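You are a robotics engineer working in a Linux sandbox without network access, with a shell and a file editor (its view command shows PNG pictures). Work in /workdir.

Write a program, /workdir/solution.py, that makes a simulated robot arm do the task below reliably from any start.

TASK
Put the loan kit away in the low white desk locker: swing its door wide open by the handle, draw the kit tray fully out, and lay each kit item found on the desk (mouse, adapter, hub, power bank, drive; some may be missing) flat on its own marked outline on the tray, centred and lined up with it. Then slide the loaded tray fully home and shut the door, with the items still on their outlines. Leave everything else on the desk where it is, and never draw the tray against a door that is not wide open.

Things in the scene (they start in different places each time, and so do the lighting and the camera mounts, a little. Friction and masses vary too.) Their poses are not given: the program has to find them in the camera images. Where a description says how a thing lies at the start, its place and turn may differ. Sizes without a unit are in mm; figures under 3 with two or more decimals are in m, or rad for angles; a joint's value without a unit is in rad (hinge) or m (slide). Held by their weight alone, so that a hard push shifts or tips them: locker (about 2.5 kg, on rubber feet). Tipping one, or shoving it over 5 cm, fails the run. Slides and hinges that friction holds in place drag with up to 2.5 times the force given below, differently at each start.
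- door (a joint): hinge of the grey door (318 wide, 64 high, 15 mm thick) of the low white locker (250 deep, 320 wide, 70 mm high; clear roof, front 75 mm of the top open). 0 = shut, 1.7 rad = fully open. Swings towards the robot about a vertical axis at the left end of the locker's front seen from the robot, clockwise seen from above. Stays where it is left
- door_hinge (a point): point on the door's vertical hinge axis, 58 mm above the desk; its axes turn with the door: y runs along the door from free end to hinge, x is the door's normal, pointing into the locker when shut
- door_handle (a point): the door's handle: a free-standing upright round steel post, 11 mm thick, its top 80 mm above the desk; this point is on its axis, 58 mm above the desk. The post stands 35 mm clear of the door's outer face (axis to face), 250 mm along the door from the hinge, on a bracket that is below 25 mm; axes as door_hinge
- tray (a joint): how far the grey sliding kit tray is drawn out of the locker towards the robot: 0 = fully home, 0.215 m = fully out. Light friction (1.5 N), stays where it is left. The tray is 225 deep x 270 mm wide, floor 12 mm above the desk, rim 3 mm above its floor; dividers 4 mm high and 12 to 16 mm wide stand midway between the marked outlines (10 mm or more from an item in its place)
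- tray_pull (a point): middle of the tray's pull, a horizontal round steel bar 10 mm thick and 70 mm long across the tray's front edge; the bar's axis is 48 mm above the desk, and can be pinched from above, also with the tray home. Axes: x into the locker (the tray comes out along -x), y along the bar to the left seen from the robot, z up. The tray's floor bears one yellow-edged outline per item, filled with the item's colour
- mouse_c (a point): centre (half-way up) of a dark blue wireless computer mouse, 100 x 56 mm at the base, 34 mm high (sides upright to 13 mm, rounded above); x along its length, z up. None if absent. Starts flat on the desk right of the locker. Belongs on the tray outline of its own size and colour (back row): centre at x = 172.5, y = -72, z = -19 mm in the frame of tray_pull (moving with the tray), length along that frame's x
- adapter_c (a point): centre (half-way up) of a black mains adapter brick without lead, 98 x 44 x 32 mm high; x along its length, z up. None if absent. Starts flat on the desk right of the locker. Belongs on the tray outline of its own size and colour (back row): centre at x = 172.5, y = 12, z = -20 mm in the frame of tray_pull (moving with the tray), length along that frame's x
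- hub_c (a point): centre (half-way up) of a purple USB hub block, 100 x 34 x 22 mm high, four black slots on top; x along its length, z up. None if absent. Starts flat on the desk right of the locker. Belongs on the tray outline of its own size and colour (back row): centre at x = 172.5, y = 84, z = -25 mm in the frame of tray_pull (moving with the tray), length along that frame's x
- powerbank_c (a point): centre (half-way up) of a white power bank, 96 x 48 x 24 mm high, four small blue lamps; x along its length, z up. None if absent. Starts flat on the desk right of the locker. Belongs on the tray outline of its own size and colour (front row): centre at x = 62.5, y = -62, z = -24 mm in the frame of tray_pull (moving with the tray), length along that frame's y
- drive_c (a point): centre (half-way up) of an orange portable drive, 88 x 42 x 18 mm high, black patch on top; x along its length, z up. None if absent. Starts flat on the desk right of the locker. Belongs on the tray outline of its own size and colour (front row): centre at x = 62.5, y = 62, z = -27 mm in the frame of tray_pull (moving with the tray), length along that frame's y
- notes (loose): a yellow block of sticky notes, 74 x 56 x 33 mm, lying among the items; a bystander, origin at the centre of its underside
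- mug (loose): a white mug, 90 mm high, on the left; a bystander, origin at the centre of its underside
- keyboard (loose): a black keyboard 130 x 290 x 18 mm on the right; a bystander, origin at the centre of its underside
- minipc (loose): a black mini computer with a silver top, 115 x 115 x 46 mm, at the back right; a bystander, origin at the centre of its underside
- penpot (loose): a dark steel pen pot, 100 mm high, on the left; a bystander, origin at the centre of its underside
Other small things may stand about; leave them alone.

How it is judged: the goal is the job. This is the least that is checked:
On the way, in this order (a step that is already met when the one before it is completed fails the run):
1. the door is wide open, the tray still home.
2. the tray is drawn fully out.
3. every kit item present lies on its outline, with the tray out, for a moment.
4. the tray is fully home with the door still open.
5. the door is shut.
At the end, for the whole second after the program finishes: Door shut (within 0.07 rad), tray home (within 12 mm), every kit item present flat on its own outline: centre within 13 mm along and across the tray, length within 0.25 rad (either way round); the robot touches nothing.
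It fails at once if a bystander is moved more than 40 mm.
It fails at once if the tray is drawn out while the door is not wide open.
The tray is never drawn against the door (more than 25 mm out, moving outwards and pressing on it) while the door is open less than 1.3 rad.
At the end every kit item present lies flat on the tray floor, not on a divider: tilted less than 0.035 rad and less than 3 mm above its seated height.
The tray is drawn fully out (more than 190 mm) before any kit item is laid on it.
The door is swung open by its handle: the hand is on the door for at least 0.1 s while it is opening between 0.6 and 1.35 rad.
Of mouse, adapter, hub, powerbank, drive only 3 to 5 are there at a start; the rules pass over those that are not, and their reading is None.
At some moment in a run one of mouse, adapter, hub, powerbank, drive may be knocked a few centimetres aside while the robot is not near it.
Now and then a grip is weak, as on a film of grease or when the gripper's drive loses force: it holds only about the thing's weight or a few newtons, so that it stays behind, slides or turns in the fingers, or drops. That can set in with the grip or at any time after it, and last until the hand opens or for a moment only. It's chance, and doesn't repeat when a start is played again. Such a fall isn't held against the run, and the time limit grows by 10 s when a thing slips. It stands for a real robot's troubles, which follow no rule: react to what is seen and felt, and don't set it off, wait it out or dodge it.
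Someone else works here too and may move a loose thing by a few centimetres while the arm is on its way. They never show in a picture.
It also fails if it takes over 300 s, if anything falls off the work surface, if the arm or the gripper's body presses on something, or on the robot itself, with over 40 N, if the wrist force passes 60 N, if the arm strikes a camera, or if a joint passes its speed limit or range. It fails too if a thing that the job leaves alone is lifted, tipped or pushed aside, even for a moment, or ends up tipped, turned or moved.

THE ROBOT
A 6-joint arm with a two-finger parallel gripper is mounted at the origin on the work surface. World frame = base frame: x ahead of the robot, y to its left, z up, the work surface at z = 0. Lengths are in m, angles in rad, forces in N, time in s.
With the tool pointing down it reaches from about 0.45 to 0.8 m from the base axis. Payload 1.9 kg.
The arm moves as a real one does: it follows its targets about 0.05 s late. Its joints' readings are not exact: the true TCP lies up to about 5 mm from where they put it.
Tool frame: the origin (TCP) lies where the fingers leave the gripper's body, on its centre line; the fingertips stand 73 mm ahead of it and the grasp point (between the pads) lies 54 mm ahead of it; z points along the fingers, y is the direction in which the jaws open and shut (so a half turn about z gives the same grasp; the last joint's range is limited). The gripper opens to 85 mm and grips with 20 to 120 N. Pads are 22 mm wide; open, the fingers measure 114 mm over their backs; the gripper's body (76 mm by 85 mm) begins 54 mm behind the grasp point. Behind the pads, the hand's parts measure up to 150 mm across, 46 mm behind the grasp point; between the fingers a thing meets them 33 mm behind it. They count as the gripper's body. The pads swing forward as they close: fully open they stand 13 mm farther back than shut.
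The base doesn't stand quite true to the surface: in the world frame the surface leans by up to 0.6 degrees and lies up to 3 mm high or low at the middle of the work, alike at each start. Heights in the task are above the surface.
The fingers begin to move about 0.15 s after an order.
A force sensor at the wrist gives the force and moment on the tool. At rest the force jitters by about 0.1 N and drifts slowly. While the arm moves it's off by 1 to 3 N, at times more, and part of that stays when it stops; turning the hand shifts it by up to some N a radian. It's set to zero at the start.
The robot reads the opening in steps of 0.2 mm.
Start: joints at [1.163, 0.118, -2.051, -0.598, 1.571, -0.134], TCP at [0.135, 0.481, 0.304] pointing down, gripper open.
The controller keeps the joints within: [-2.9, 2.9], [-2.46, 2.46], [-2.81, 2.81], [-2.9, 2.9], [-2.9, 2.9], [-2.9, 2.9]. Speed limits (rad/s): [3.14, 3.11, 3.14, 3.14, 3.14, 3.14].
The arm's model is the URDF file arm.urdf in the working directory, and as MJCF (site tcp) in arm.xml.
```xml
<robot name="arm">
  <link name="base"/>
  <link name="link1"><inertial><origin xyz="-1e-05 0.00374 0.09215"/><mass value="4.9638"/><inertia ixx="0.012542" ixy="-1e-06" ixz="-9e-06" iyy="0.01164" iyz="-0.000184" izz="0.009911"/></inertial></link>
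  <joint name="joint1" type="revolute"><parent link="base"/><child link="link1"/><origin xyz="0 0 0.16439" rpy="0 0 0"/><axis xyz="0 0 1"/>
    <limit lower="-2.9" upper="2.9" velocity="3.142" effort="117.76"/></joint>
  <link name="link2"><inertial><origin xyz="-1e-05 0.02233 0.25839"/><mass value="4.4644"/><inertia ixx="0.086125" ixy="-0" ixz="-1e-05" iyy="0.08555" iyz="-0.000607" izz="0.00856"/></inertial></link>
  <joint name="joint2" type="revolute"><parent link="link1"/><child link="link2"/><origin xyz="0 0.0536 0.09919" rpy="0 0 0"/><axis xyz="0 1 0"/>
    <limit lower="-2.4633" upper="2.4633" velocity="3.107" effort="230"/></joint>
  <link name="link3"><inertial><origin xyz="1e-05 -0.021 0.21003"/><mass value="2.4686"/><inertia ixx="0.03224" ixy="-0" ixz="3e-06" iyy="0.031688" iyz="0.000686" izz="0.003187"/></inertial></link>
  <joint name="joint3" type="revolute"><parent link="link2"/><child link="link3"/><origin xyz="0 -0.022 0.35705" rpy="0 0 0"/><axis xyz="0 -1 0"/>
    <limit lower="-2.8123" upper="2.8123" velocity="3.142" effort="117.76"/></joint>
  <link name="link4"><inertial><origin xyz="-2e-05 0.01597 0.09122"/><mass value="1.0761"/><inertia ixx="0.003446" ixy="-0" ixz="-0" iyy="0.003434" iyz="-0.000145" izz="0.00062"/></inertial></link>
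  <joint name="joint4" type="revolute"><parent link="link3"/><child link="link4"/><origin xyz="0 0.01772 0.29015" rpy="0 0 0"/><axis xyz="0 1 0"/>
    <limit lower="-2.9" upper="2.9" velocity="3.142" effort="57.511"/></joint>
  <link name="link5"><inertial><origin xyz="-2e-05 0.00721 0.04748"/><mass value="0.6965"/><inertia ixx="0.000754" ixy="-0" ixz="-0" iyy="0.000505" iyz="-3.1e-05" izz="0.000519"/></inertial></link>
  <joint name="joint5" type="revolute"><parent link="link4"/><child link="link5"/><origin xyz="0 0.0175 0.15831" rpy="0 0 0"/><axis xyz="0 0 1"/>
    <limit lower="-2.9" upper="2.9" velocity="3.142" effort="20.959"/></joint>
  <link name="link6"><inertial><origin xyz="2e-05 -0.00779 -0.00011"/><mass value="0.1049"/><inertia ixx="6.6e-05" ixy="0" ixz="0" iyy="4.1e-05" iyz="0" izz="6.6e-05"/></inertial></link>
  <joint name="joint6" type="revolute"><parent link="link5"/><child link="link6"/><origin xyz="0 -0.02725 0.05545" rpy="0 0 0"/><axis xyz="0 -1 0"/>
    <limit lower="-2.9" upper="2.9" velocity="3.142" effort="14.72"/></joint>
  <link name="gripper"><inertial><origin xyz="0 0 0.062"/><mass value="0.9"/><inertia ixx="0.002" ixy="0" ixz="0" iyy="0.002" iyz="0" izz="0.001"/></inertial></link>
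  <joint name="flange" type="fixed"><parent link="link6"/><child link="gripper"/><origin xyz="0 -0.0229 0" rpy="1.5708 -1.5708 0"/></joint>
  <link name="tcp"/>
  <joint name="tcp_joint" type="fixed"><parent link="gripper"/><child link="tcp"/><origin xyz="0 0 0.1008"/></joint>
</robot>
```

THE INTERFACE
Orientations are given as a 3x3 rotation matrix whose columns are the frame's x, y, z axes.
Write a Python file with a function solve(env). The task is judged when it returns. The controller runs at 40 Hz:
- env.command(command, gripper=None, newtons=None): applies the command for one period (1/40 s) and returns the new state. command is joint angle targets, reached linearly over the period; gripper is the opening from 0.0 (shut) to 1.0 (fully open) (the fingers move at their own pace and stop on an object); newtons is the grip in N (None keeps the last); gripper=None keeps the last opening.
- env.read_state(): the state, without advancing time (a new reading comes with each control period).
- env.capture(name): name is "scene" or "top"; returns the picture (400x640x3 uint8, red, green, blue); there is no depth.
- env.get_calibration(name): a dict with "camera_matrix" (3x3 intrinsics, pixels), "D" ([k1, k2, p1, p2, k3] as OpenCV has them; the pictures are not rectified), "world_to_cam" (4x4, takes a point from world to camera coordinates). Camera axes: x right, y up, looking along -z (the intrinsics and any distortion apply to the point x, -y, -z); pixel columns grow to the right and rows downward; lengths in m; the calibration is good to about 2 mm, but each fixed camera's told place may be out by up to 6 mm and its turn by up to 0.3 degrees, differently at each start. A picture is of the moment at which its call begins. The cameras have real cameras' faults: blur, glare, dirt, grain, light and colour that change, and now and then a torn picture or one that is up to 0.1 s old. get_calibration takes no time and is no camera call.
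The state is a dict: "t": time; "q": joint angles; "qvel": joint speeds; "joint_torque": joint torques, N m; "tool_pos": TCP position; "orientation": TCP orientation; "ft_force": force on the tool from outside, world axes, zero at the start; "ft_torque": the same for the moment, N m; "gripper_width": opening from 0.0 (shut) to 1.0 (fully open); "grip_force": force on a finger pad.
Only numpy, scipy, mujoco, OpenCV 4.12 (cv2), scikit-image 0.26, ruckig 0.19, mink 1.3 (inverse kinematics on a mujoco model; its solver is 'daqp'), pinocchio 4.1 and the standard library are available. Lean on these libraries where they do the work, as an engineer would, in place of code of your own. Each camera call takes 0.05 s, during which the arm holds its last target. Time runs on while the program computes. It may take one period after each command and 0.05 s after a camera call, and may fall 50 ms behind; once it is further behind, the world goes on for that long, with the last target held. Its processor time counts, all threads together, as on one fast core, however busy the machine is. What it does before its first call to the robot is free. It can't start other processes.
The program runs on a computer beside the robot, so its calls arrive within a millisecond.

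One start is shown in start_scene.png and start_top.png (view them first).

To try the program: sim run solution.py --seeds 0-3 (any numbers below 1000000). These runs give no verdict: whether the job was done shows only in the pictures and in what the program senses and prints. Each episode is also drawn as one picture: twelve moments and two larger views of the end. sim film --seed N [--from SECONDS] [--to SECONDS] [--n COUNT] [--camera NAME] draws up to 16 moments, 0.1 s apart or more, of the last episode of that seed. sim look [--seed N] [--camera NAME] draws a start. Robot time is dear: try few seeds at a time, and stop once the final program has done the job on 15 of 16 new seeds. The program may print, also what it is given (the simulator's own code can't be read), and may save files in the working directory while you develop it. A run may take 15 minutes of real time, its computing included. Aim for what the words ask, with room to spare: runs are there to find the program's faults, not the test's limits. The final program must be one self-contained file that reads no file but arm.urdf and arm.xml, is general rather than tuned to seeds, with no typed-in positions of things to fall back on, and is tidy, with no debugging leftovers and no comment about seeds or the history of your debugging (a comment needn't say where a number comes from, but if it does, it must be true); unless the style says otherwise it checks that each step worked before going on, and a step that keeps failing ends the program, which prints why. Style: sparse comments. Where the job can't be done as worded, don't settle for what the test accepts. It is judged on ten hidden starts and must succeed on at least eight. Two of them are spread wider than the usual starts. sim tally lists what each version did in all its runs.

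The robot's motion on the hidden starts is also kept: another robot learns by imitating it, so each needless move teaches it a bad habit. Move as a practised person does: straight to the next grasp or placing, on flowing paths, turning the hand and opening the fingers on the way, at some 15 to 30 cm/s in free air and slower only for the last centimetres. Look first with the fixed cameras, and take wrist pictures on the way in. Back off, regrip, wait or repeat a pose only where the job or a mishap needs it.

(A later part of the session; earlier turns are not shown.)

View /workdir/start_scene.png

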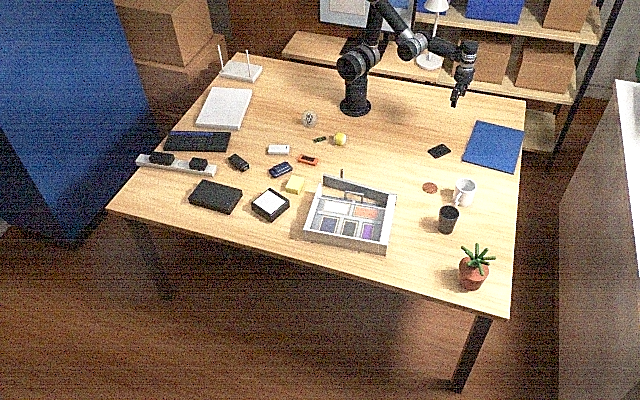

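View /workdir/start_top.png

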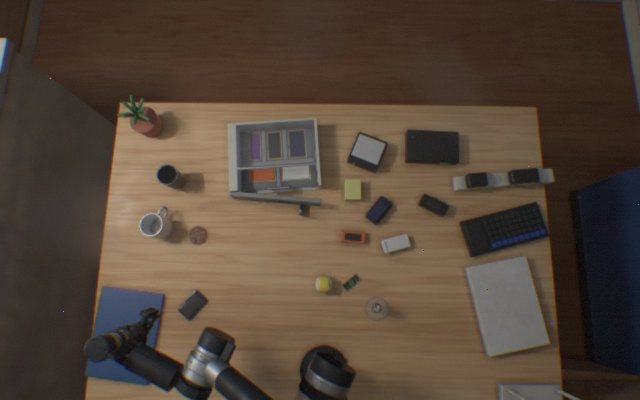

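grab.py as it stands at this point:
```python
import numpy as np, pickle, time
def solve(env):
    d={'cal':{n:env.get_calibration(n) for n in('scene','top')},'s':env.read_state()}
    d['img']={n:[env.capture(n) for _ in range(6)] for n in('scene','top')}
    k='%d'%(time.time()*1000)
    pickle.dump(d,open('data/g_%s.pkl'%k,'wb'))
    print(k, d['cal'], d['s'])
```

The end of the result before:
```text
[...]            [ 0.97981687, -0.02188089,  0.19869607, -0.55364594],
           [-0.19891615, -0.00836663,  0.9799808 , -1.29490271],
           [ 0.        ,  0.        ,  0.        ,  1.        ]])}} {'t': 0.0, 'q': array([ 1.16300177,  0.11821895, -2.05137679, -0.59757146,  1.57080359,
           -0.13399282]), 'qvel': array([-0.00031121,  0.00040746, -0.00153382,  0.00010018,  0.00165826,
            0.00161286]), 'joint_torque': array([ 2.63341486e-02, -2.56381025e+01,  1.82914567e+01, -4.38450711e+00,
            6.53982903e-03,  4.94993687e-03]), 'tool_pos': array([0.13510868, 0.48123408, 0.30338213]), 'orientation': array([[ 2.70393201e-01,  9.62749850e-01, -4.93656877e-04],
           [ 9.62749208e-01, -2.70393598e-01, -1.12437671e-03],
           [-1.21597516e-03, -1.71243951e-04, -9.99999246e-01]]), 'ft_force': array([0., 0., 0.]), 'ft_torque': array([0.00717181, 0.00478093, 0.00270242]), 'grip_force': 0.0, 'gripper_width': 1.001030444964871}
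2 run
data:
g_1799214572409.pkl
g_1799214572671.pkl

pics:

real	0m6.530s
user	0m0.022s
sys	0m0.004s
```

```bash
cd /workdir; rm data/*; cat > grab.py <<'E'
import numpy as np, pickle, zlib
def solve(env):
    d={'cal':{n:env.get_calibration(n) for n in('scene','top')},'s':env.read_state()}
    d['img']={n:[env.capture(n) for _ in range(5)] for n in('scene','top')}
    k='%08x'%zlib.crc32(d['cal']['top']['world_to_cam'].tobytes())
    pickle.dump(d,open('data/g_%s.pkl'%k,'wb'))
    print('KEY',k)
E
sim run grab.py --seeds 0-23 > g.log; python3 - <<'E'
import re,os,json
t=open('g.log').read()
m=re.findall(r'seed (\d+):.*?KEY (\w+)',t,re.S)
for s,k in m: os.rename(f'data/g_{k}.pkl',f'data/s{s}.pkl')
json.dump({k:int(s) for s,k in m},open('data/keys.json','w'))
import pickle,cv2,numpy as np
for g in range(2):
  ims=[]
  for s in range(12*g,12*g+12):
    d=pickle.load(open(f'data/s{s}.pkl','rb'))
    im=d['img']['top'][0][70:330,150:510,::-1].copy()
    im=cv2.resize(im,None,fx=1.5,fy=1.5,interpolation=cv2.INTER_CUBIC)
    cv2.putText(im,str(s),(5,20),0,.7,(255,255,255),2);ims.append(im)
  cv2.imwrite(f'pics/ov{g}.png',np.vstack([np.hstack(ims[i:i+3]) for i in range(0,12,3)]))
E
ls data pics
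```

View /workdir/pics/ov0.png

View /workdir/pics/ov1.png

```text
data:
keys.json
s0.pkl
s1.pkl
s10.pkl
s11.pkl
s12.pkl
s13.pkl
s14.pkl
s15.pkl
s16.pkl
s17.pkl
s18.pkl
s19.pkl
s2.pkl
s20.pkl
s21.pkl
s22.pkl
s23.pkl
s3.pkl
s4.pkl
s5.pkl
s6.pkl
s7.pkl
s8.pkl
s9.pkl

pics:
ov0.png
ov1.png
```

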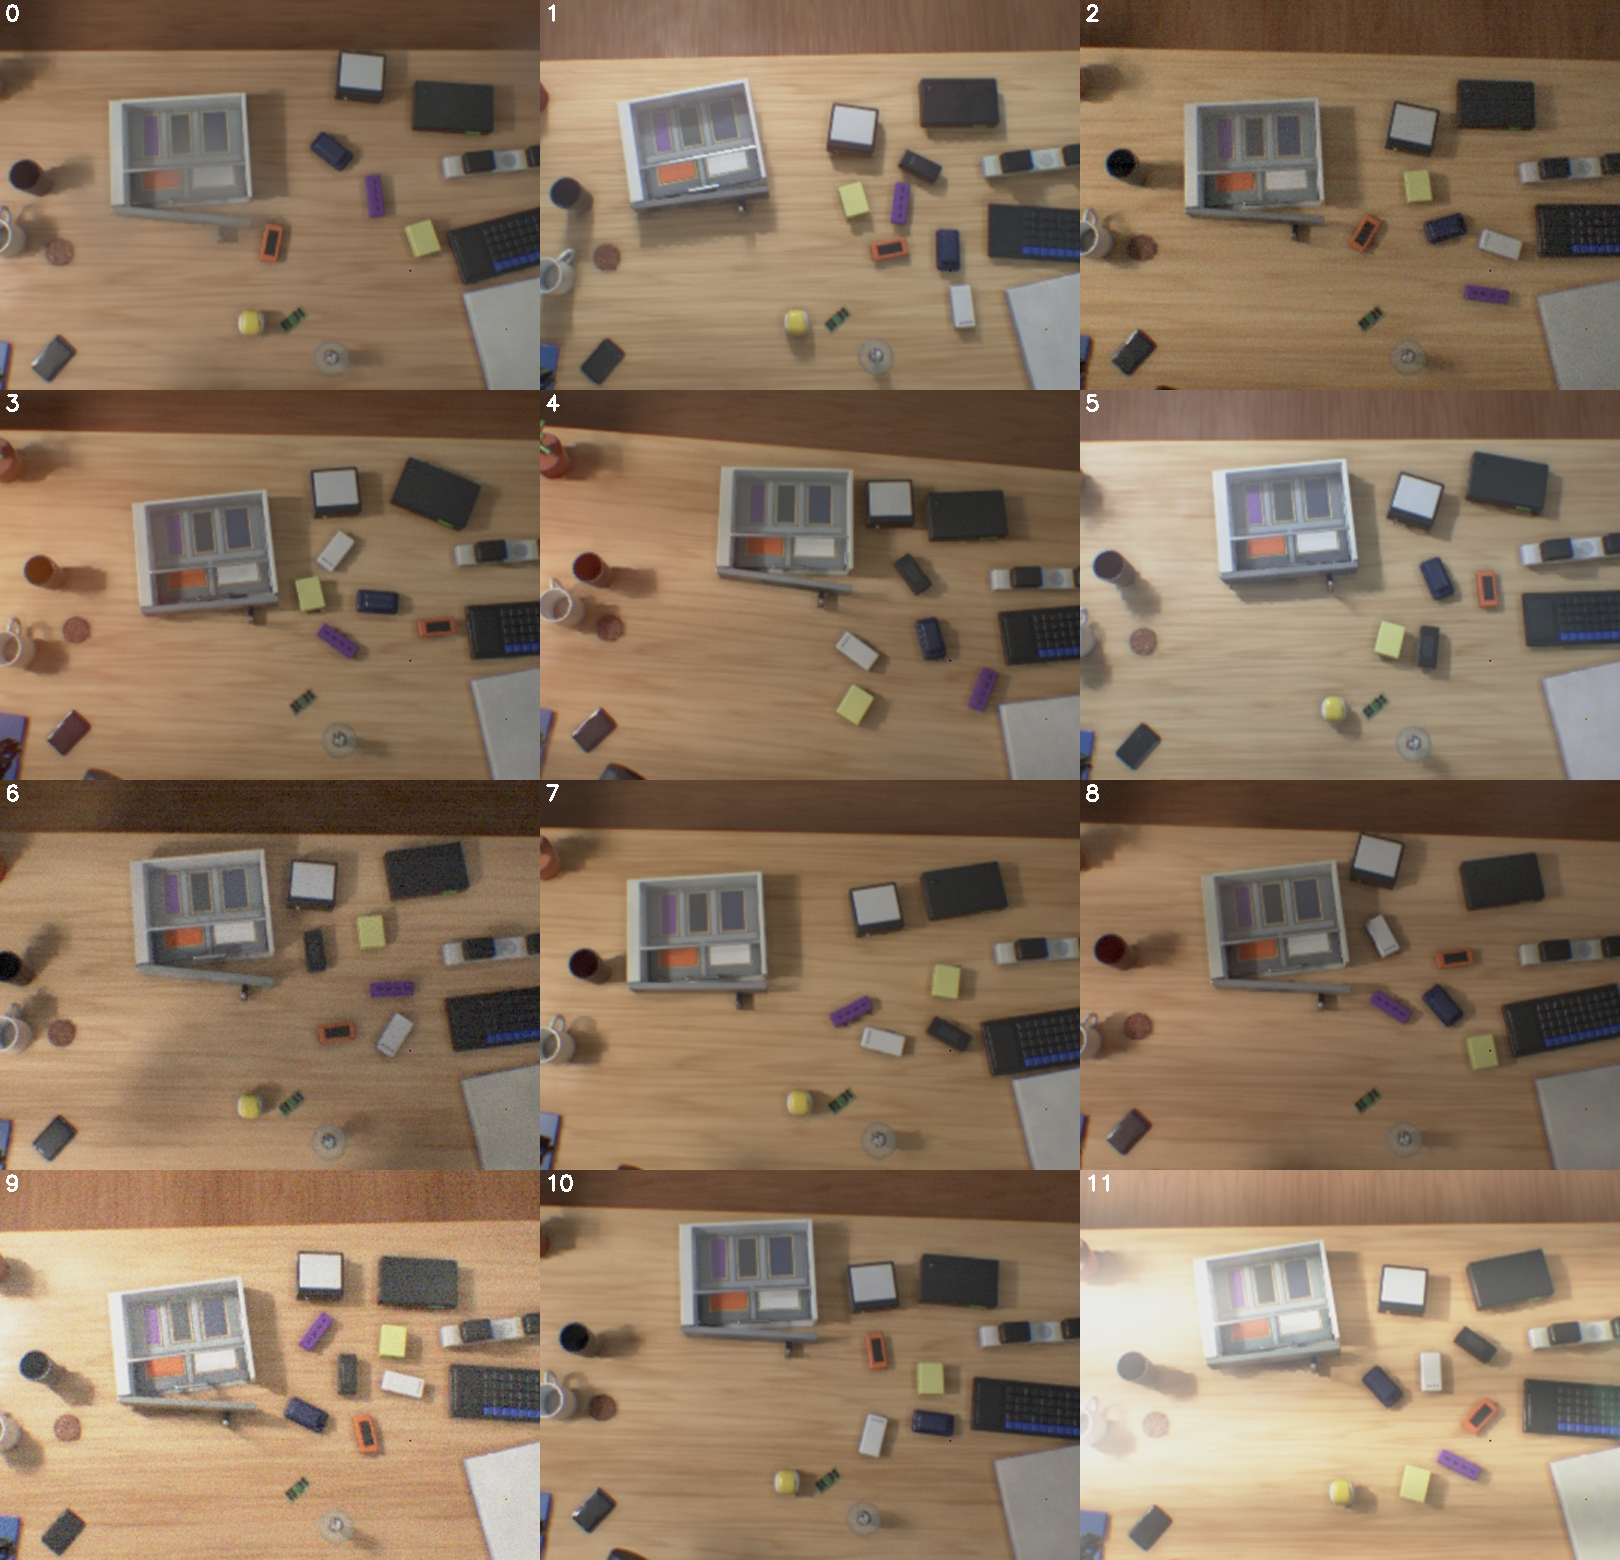

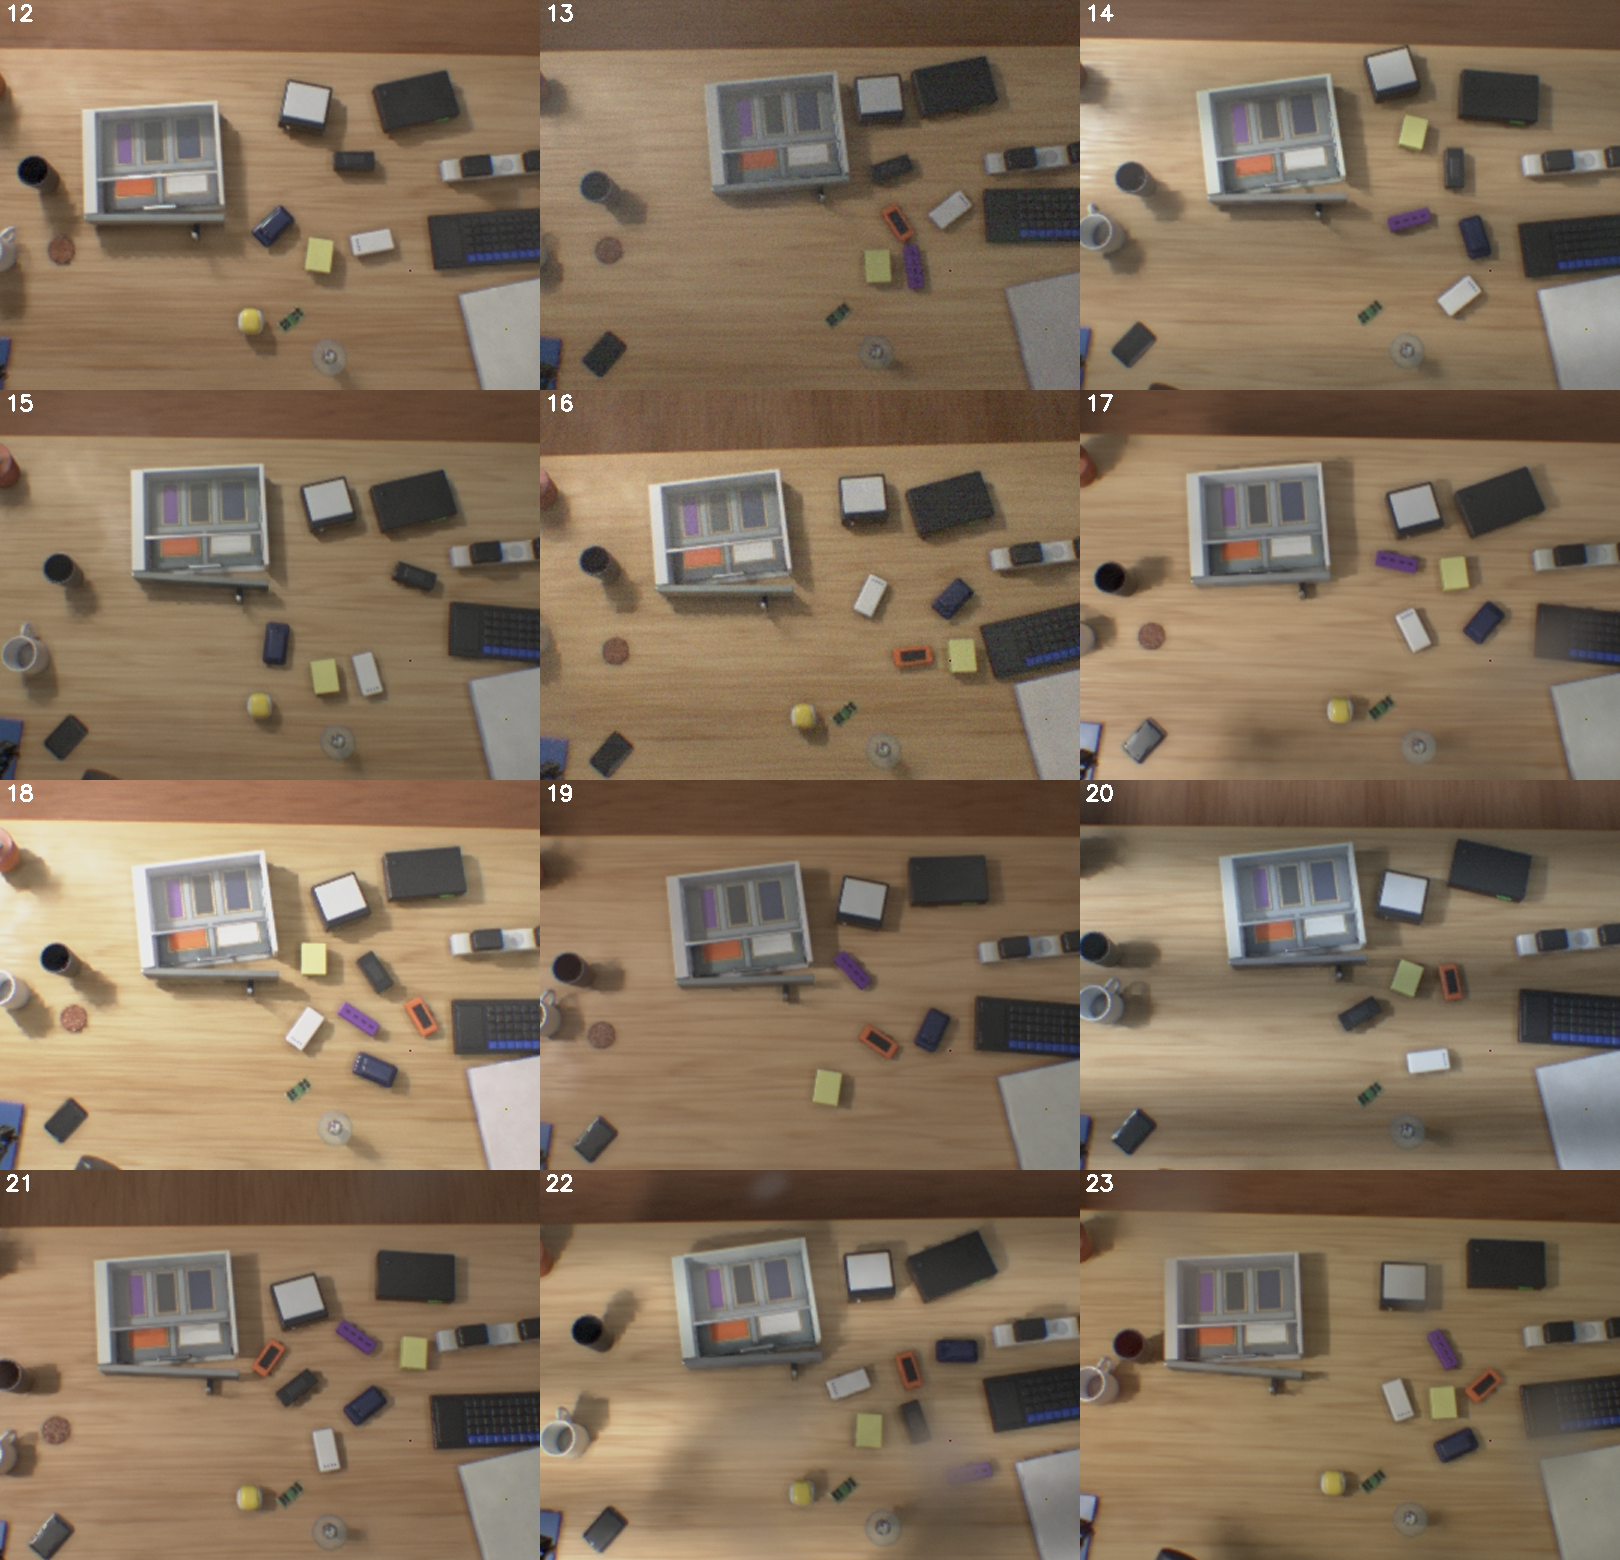

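```bash
cd /workdir; cat > util.py <<'E'
import numpy as np, cv2, pickle
def load(s): return pickle.load(open(f'data/s{s}.pkl','rb'))
def proj(c,P):
    P=np.asarray(P,float); T=c['world_to_cam']; K=c['camera_matrix']; k1,k2,p1,p2,k3=c['D']
    p=P@T[:3,:3].T+T[:3,3]; x=p[...,0]/-p[...,2]; y=p[...,1]/p[...,2]; r=x*x+y*y
    f=1+r*(k1+r*(k2+r*k3))
    return np.stack([K[0,0]*(x*f+2*p1*x*y+p2*(r+2*x*x))+K[0,2],K[1,1]*(y*f+p1*(r+2*y*y)+2*p2*x*y)+K[1,2]],-1)
def rect(c,im,z,x0,x1,y0,y1,res):
    X,Y=np.meshgrid(np.arange(x1,x0,-res),np.arange(y1,y0,-res),indexing='ij')
    uv=proj(c,np.stack([X,Y,np.full_like(X,z)],-1)).astype(np.float32)
    return cv2.remap(im,uv[...,0],uv[...,1],cv2.INTER_CUBIC)
def avg(d,n): return np.mean(d['img'][n],0).astype(np.uint8)
E
python3 - <<'E'
from util import *
rows=[]
for s in (12,18):
    d=load(s)
    for n in d['cal']: print(np.linalg.inv(d['cal'][n]['world_to_cam'])[:3,3])
    a=avg(d,'top')[105:245,190:350]; b=avg(d,'scene')[140:280,270:430]
    rows.append(np.hstack([cv2.resize(x,None,fx=6,fy=6,interpolation=cv2.INTER_CUBIC) for x in(a,b)]))
cv2.imwrite('pics/a.png',np.vstack(rows)[...,::-1])
ims=[]
for s in range(12):
    d=load(s); ims.append(cv2.resize(d['img']['scene'][0][80:280,170:470],None,fx=2,fy=2,interpolation=cv2.INTER_CUBIC))
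cv2.imwrite('pics/b.png',np.vstack([np.hstack(ims[i:i+3]) for i in range(0,12,3)])[...,::-1])
E
sim look --seed 12; sim film --help; ls pics
```

View /workdir/pics/a.png

View /workdir/pics/b.png

```text
[1.92093197 0.50090355 1.58760346]
[0.30493836 0.00607129 1.37253724]
[1.9268928  0.4988238  1.55771232]
[ 0.30598533 -0.01796158  1.38233716]
picture: /workdir/pics/look_1.png
usage: sim film [-h] [--seed SEED] [--from START] [--to STOP] [--n N]
                [--camera CAMERA]

options:
  -h, --help       show this help message and exit
  --seed SEED
  --from START
  --to STOP
  --n N
  --camera CAMERA
a.png
b.png
look_1.png
ov0.png
ov1.png
```

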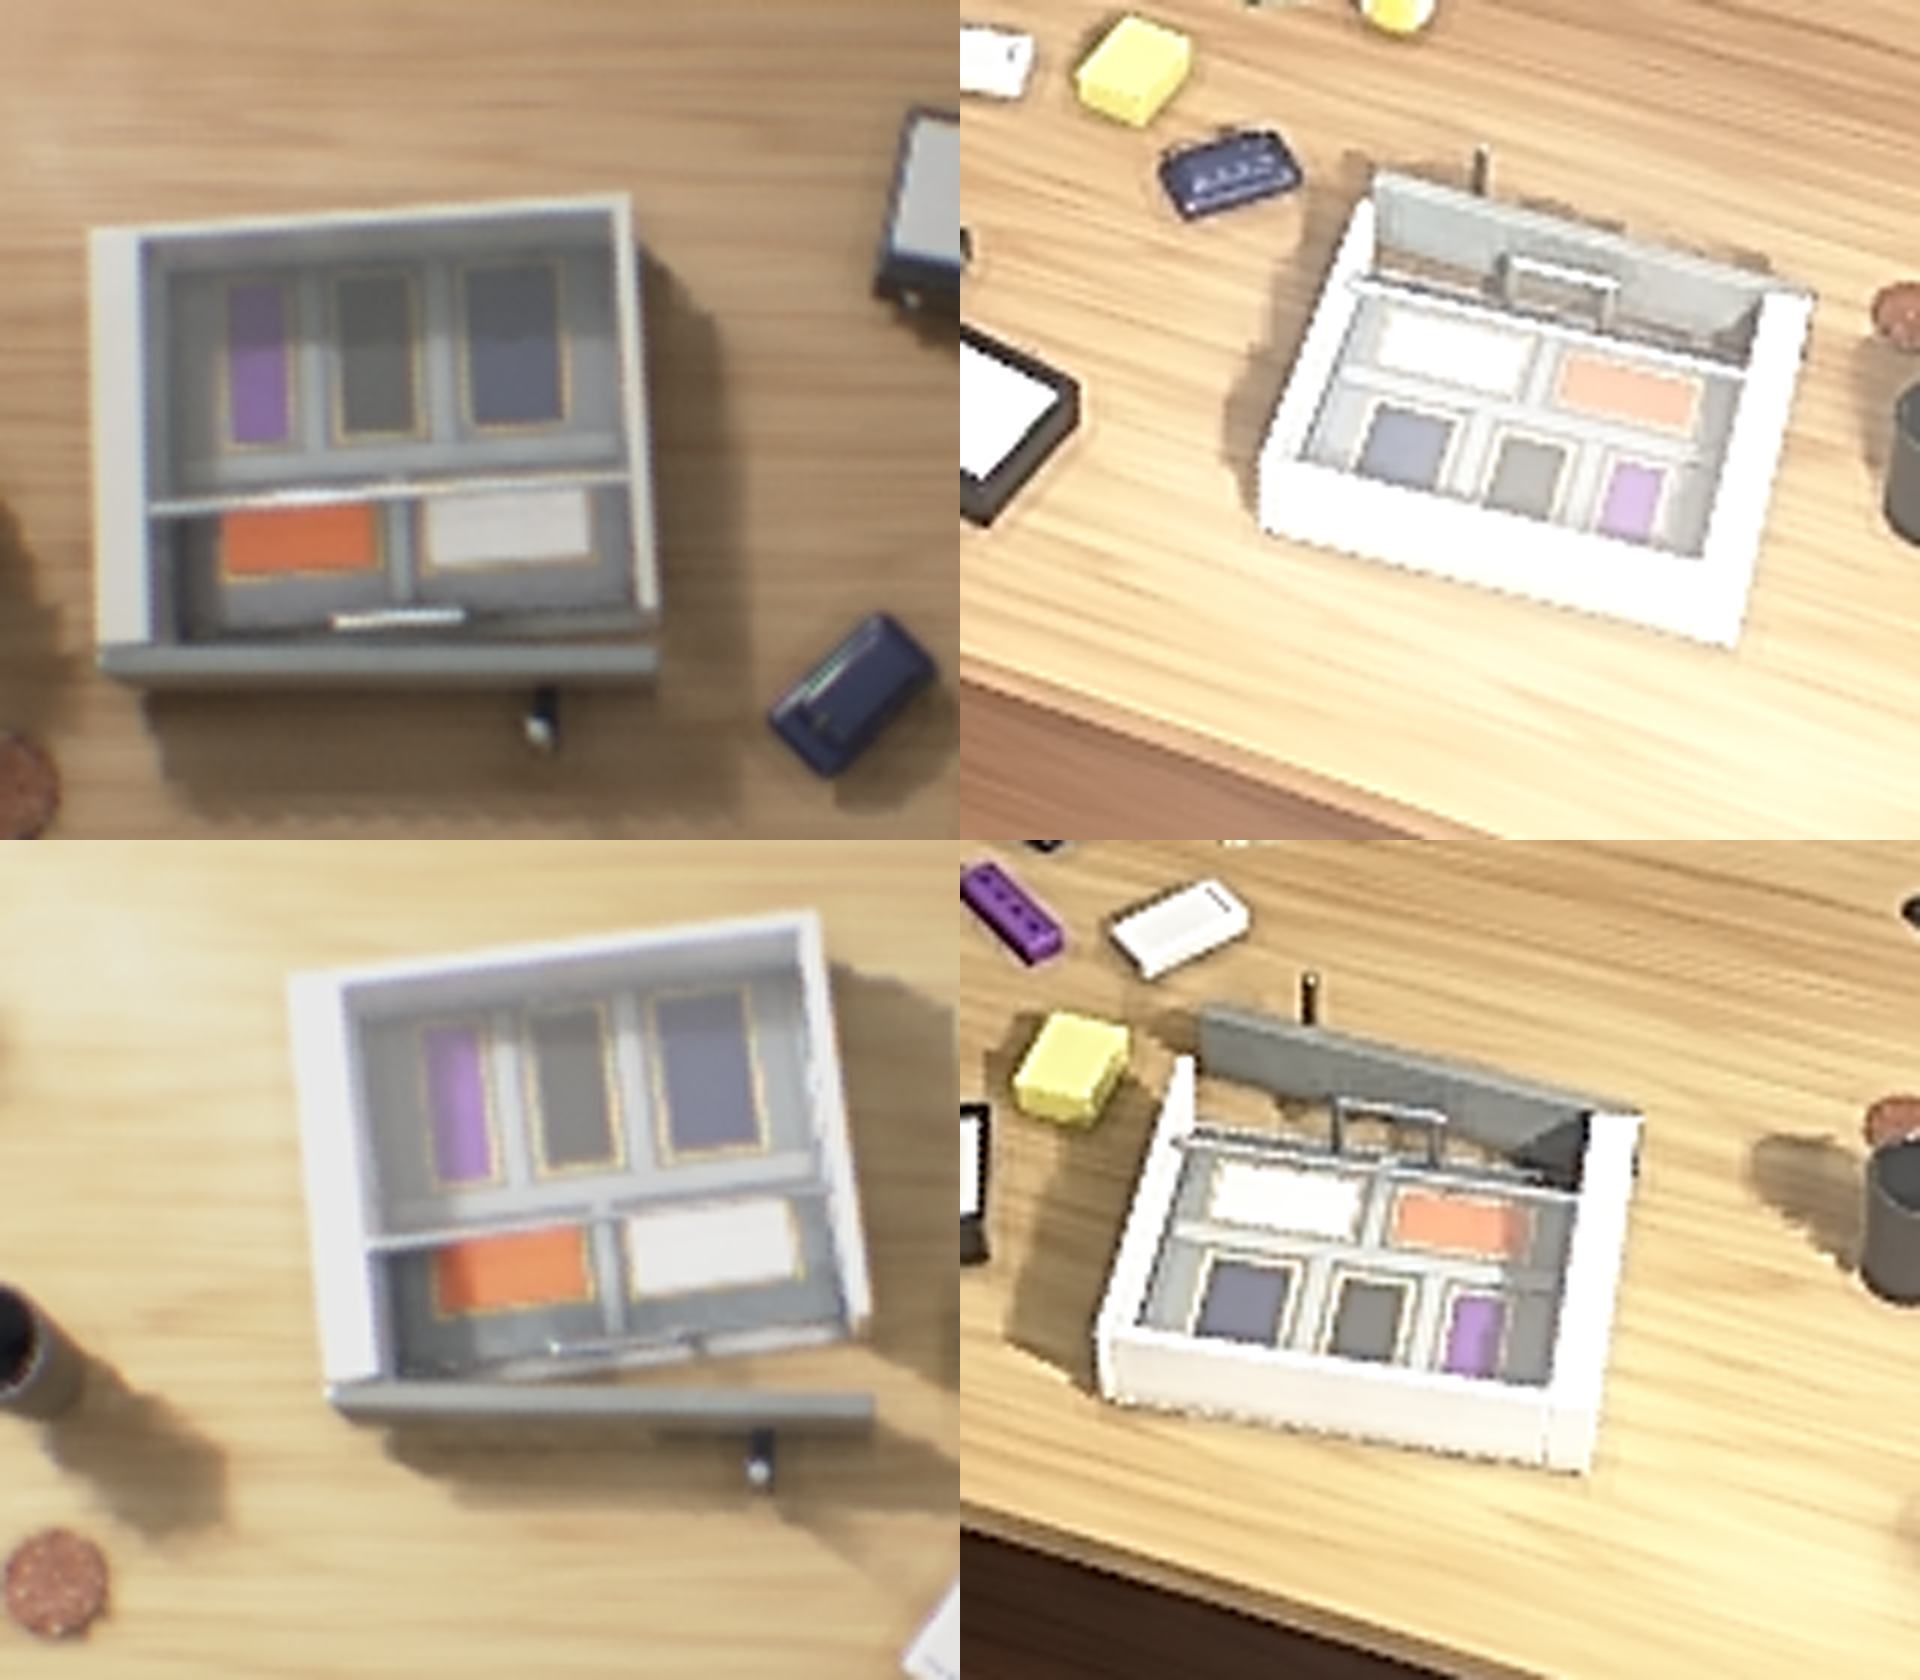

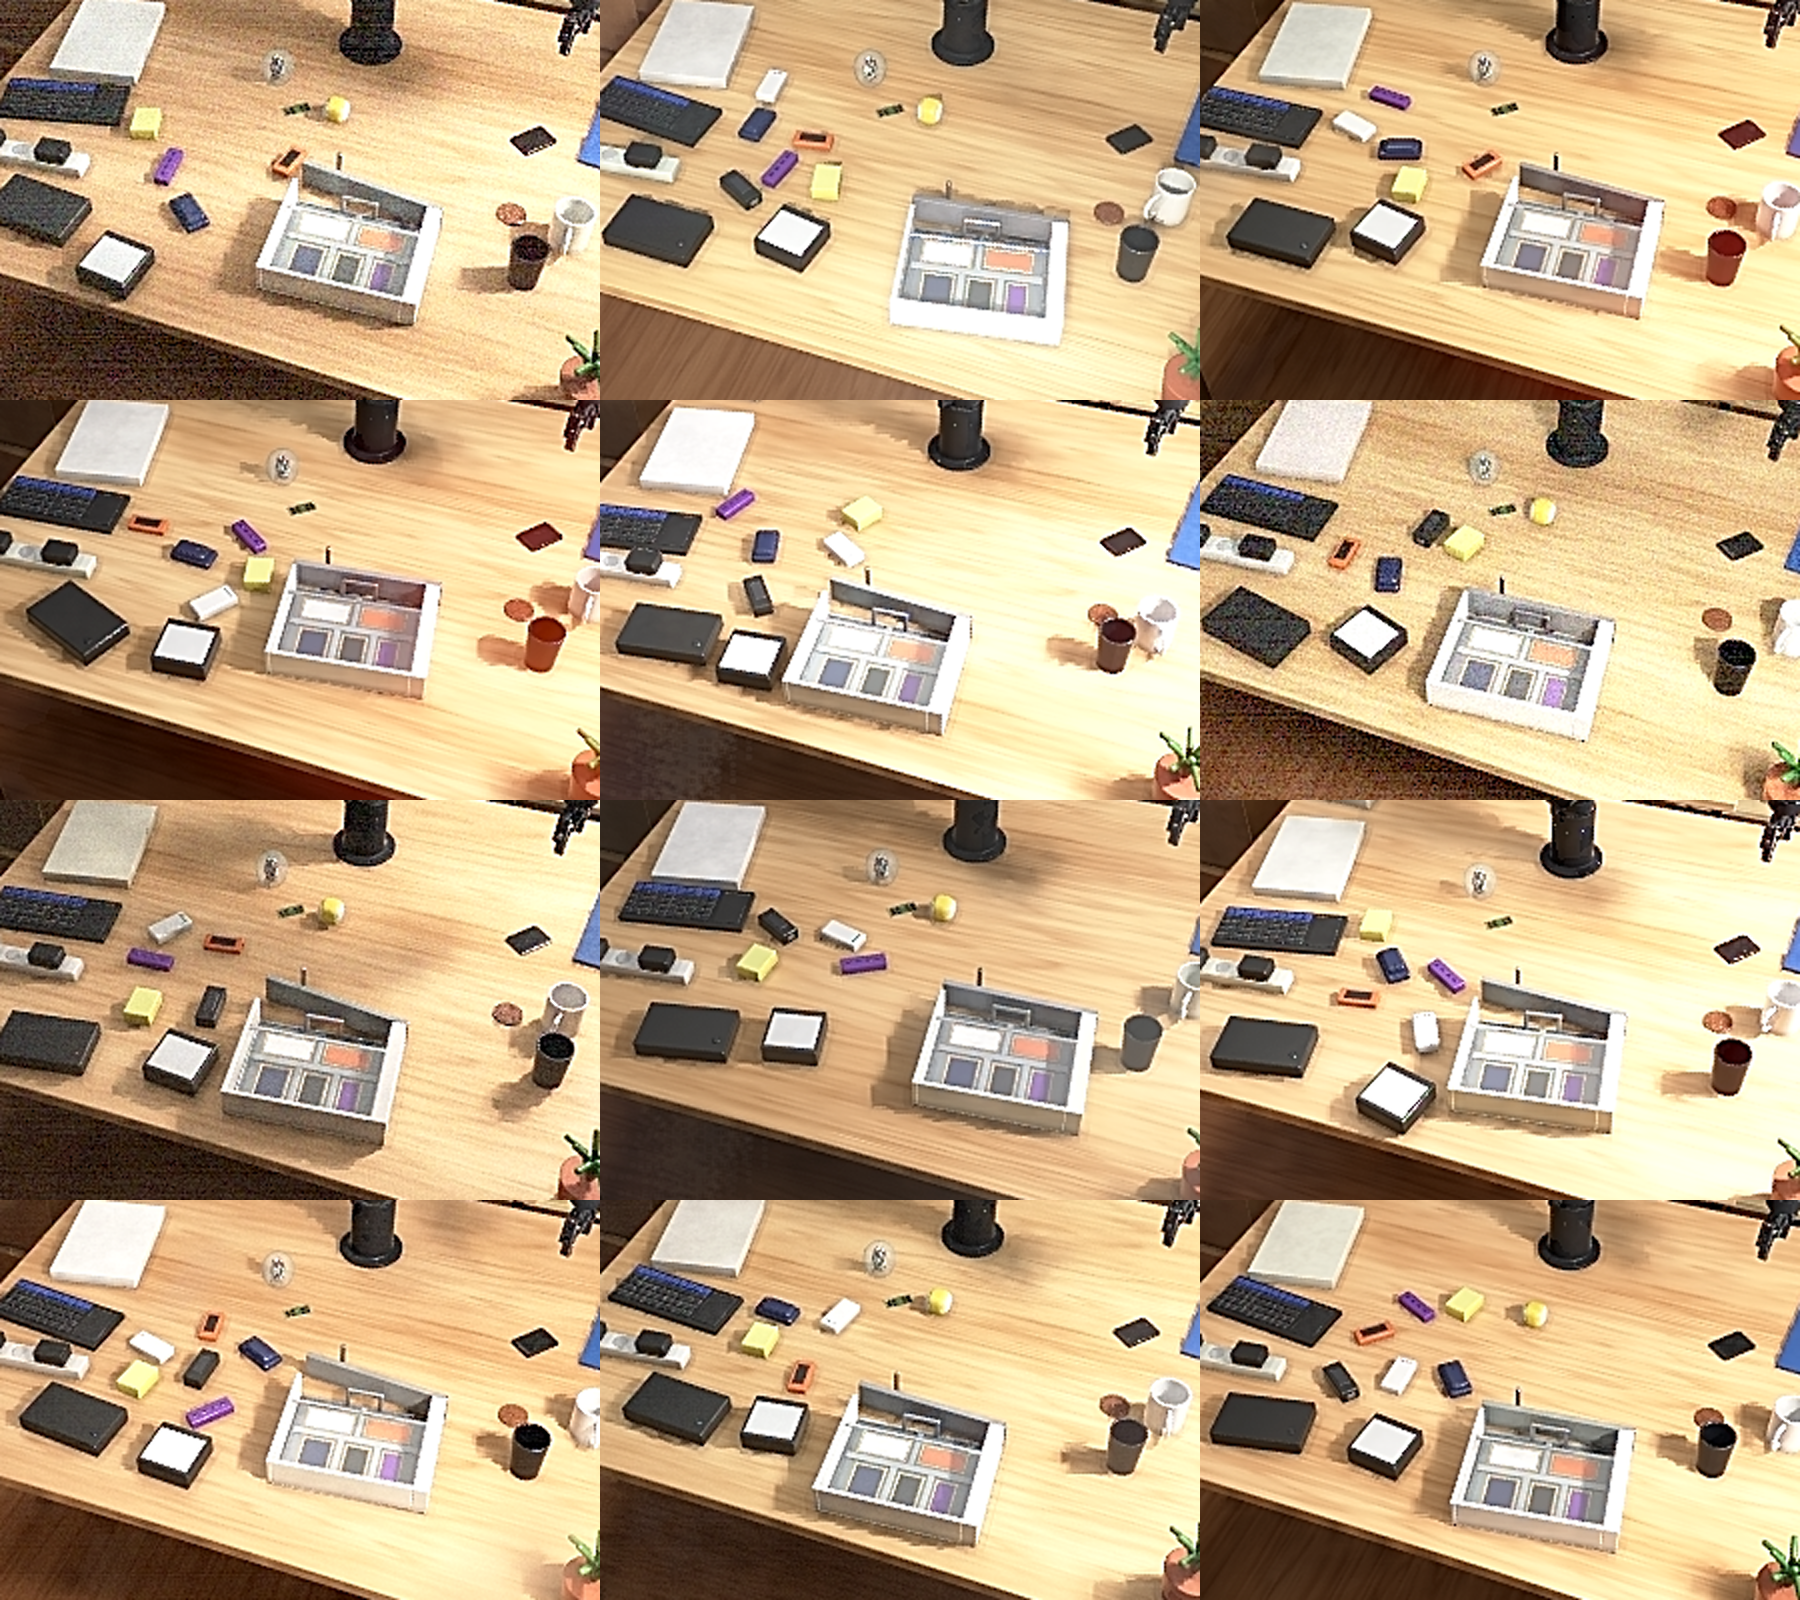

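```bash
cd /workdir; cat > geo.py <<'E'
from util import *
from scipy.optimize import minimize
IT={'mouse':(.1,.056,.1725,-.072,0,(60,65,100)),'adapter':(.098,.044,.1725,.012,0,(60,60,60)),'hub':(.1,.034,.1725,.084,0,(130,80,160)),'powerbank':(.096,.048,.0625,-.062,1,(200,200,200)),'drive':(.088,.042,.0625,.062,1,(210,100,50))}
def templ(res):
    X,Y=np.meshgrid(np.arange(.23,.02,-.0005),np.arange(.125,-.125,-.0005),indexing='ij')
    im=np.full(X.shape+(3,),120,np.float32)
    for l,w,x,y,r,c in IT.values():
        if r:l,w=w,l
        im[(abs(X-x)<l/2+.003)&(abs(Y-y)<w/2+.003)]=(200,170,60)
        im[(abs(X-x)<l/2)&(abs(Y-y)<w/2)]=c
    im=cv2.GaussianBlur(im,None,5);k=int(round(res/.0005))
    return im[::k,::k],X[::k,::k],Y[::k,::k]
def hp(a): a=a.astype(np.float32); a=a-.6*a.mean(-1,keepdims=True); return a-cv2.GaussianBlur(a,None,8)
T,X,Y=templ(.003);Th=hp(T)
def samp(c,im,p,X,Y,z):
    cs,sn=np.cos(p[2]),np.sin(p[2])
    uv=proj(c,np.stack([p[0]+cs*X-sn*Y,p[1]+sn*X+cs*Y,X*0+z],-1)).astype(np.float32)
    return cv2.remap(im,uv[...,0],uv[...,1],cv2.INTER_CUBIC)
if __name__=='__main__':
  out={}
  for s in range(24):
    d=load(s);best=(-1,)
    GX,GY=np.meshgrid(np.arange(1.05,.45,-.003),np.arange(.5,-.3,-.003),indexing='ij')
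    im=avg(d,'top')
    for a in np.arange(-.3,.4,.05):
        r=cv2.matchTemplate(hp(samp(d['cal']['top'],im,(0,0,a),GX,GY,.012)),Th,cv2.TM_CCOEFF_NORMED)
        _,m,_,(j,i)=cv2.minMaxLoc(r)
        if m>best[0]:
            x,y=GX[i,j]-X[0,0],GY[i,j]-Y[0,0];best=(m,np.array([np.cos(a)*x-np.sin(a)*y,np.sin(a)*x+np.cos(a)*y,a]))
    o={}
    for n in('top','scene'):
        im=avg(d,n).astype(np.float32)
        def f(p):
            a=hp(samp(d['cal'][n],im,p,X,Y,.012));k=18 if n=='scene' else 0
            return -(a*Th)[k:].sum()/np.linalg.norm(a[k:])/np.linalg.norm(Th[k:])
        r=minimize(f,best[1],method='Nelder-Mead',options=dict(initial_simplex=best[1]+np.vstack([np.zeros(3),np.diag([.005,.005,.03])]),xatol=1e-4))
        o[n]=r.x;o[n+'f']=r.fun
    out[s]=o
    print(s,round(best[0],2),o['top'].round(3),((o['scene']-o['top'])*1000).round(1),round(o['topf'],2),round(o['scenef'],2))
  D=np.array([o['scene']-o['top'] for o in out.values()])*1000;print(D.mean(0),D.std(0))
  pickle.dump(out,open('data/geo.pkl','wb'))
  GX,GY=np.meshgrid(np.arange(.28,-.12,-.0005),np.arange(.22,-.2,-.0005),indexing='ij')
  rows=[]
  for n in('top','scene'):
    row=[]
    for z in(.012,.07):
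        m=np.mean([samp(load(s)['cal'][n],avg(load(s),n),out[s][n],GX,GY,z) for s in range(24)],0).astype(np.uint8)
        for x in range(-100,280,20): cv2.putText(m,'- %d'%x,(0,(280-x)*2+4),0,.35,(0,0,0))
        for y in range(-180,220,20): cv2.line(m,((220-y)*2,0),((220-y)*2,10),(0,0,0));cv2.putText(m,'%d'%y,((220-y)*2-10,22),0,.35,(0,0,0))
        row.append(m)
    rows.append(np.hstack(row))
  cv2.imwrite('pics/a.png',np.vstack(rows)[...,::-1])
E
python3 geo.py
```

View /workdir/pics/a.png

```text
0 0.73 [0.563 0.153 0.058] [-19.3   1.7   1.5] -0.79 -0.58
1 0.72 [0.591 0.226 0.177] [12.3 -7.6  5.9] -0.77 -0.6
2 0.76 [0.557 0.173 0.069] [-4.8  8.2  2.2] -0.8 -0.6
3 0.74 [0.521 0.116 0.132] [ 4.6  2.5 -3.4] -0.79 -0.59
4 0.75 [0.616 0.033 0.063] [-1.6 -0.6  4.8] -0.8 -0.57
5 0.76 [0.613 0.095 0.088] [-0.6 -6.7 11.2] -0.81 -0.57
6 0.78 [0.621 0.098 0.111] [10.4  0.7 -8.9] -0.81 -0.58
7 0.77 [0.558 0.234 0.091] [-7.6  5.9 -5.4] -0.8 -0.62
8 0.76 [0.585 0.106 0.15 ] [ 9.4  0.8 -2.2] -0.8 -0.53
9 0.78 [0.537 0.152 0.106] [-5.7  4.5  7.7] -0.81 -0.6
10 0.77 [0.655 0.093 0.073] [7.8 7.9 2.8] -0.82 -0.57
11 0.75 [0.616 0.155 0.148] [ 2.7 -6.4  0.8] -0.8 -0.61
12 0.72 [0.541 0.219 0.087] [ 9.3 -2.3 -5.8] -0.77 -0.62
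13 0.79 [0.61  0.031 0.091] [-2.7 -0.8 -2.9] -0.82 -0.62
14 0.77 [0.576 0.126 0.165] [6.3 0.2 5.2] -0.82 -0.63
15 0.75 [0.602 0.141 0.066] [4.6 3.1 1.2] -0.8 -0.64
16 0.74 [0.61  0.168 0.101] [ 9.2 15.2  6. ] -0.79 -0.65
17 0.79 [0.592 0.188 0.105] [16.5 -7.1 -0.2] -0.83 -0.52
18 0.77 [0.589 0.116 0.149] [9.  7.2 0.1] -0.81 -0.61
19 0.78 [0.598 0.106 0.133] [-9.9 -6.5 -0.2] -0.82 -0.59
20 0.76 [0.623 0.062 0.124] [ 5.7  3.7 -4.6] -0.81 -0.58
21 0.78 [0.61  0.181 0.069] [-6.3 -5.5  5.5] -0.82 -0.65
22 0.8 [0.611 0.103 0.134] [-6.6  7.7 -0.7] -0.83 -0.61
23 0.78 [0.572 0.226 0.074] [-3.7 10.7 -0.6] -0.82 -0.59
[1.618699   1.51876596 0.829892  ] [8.37494282 6.09244493 4.67597204]
```

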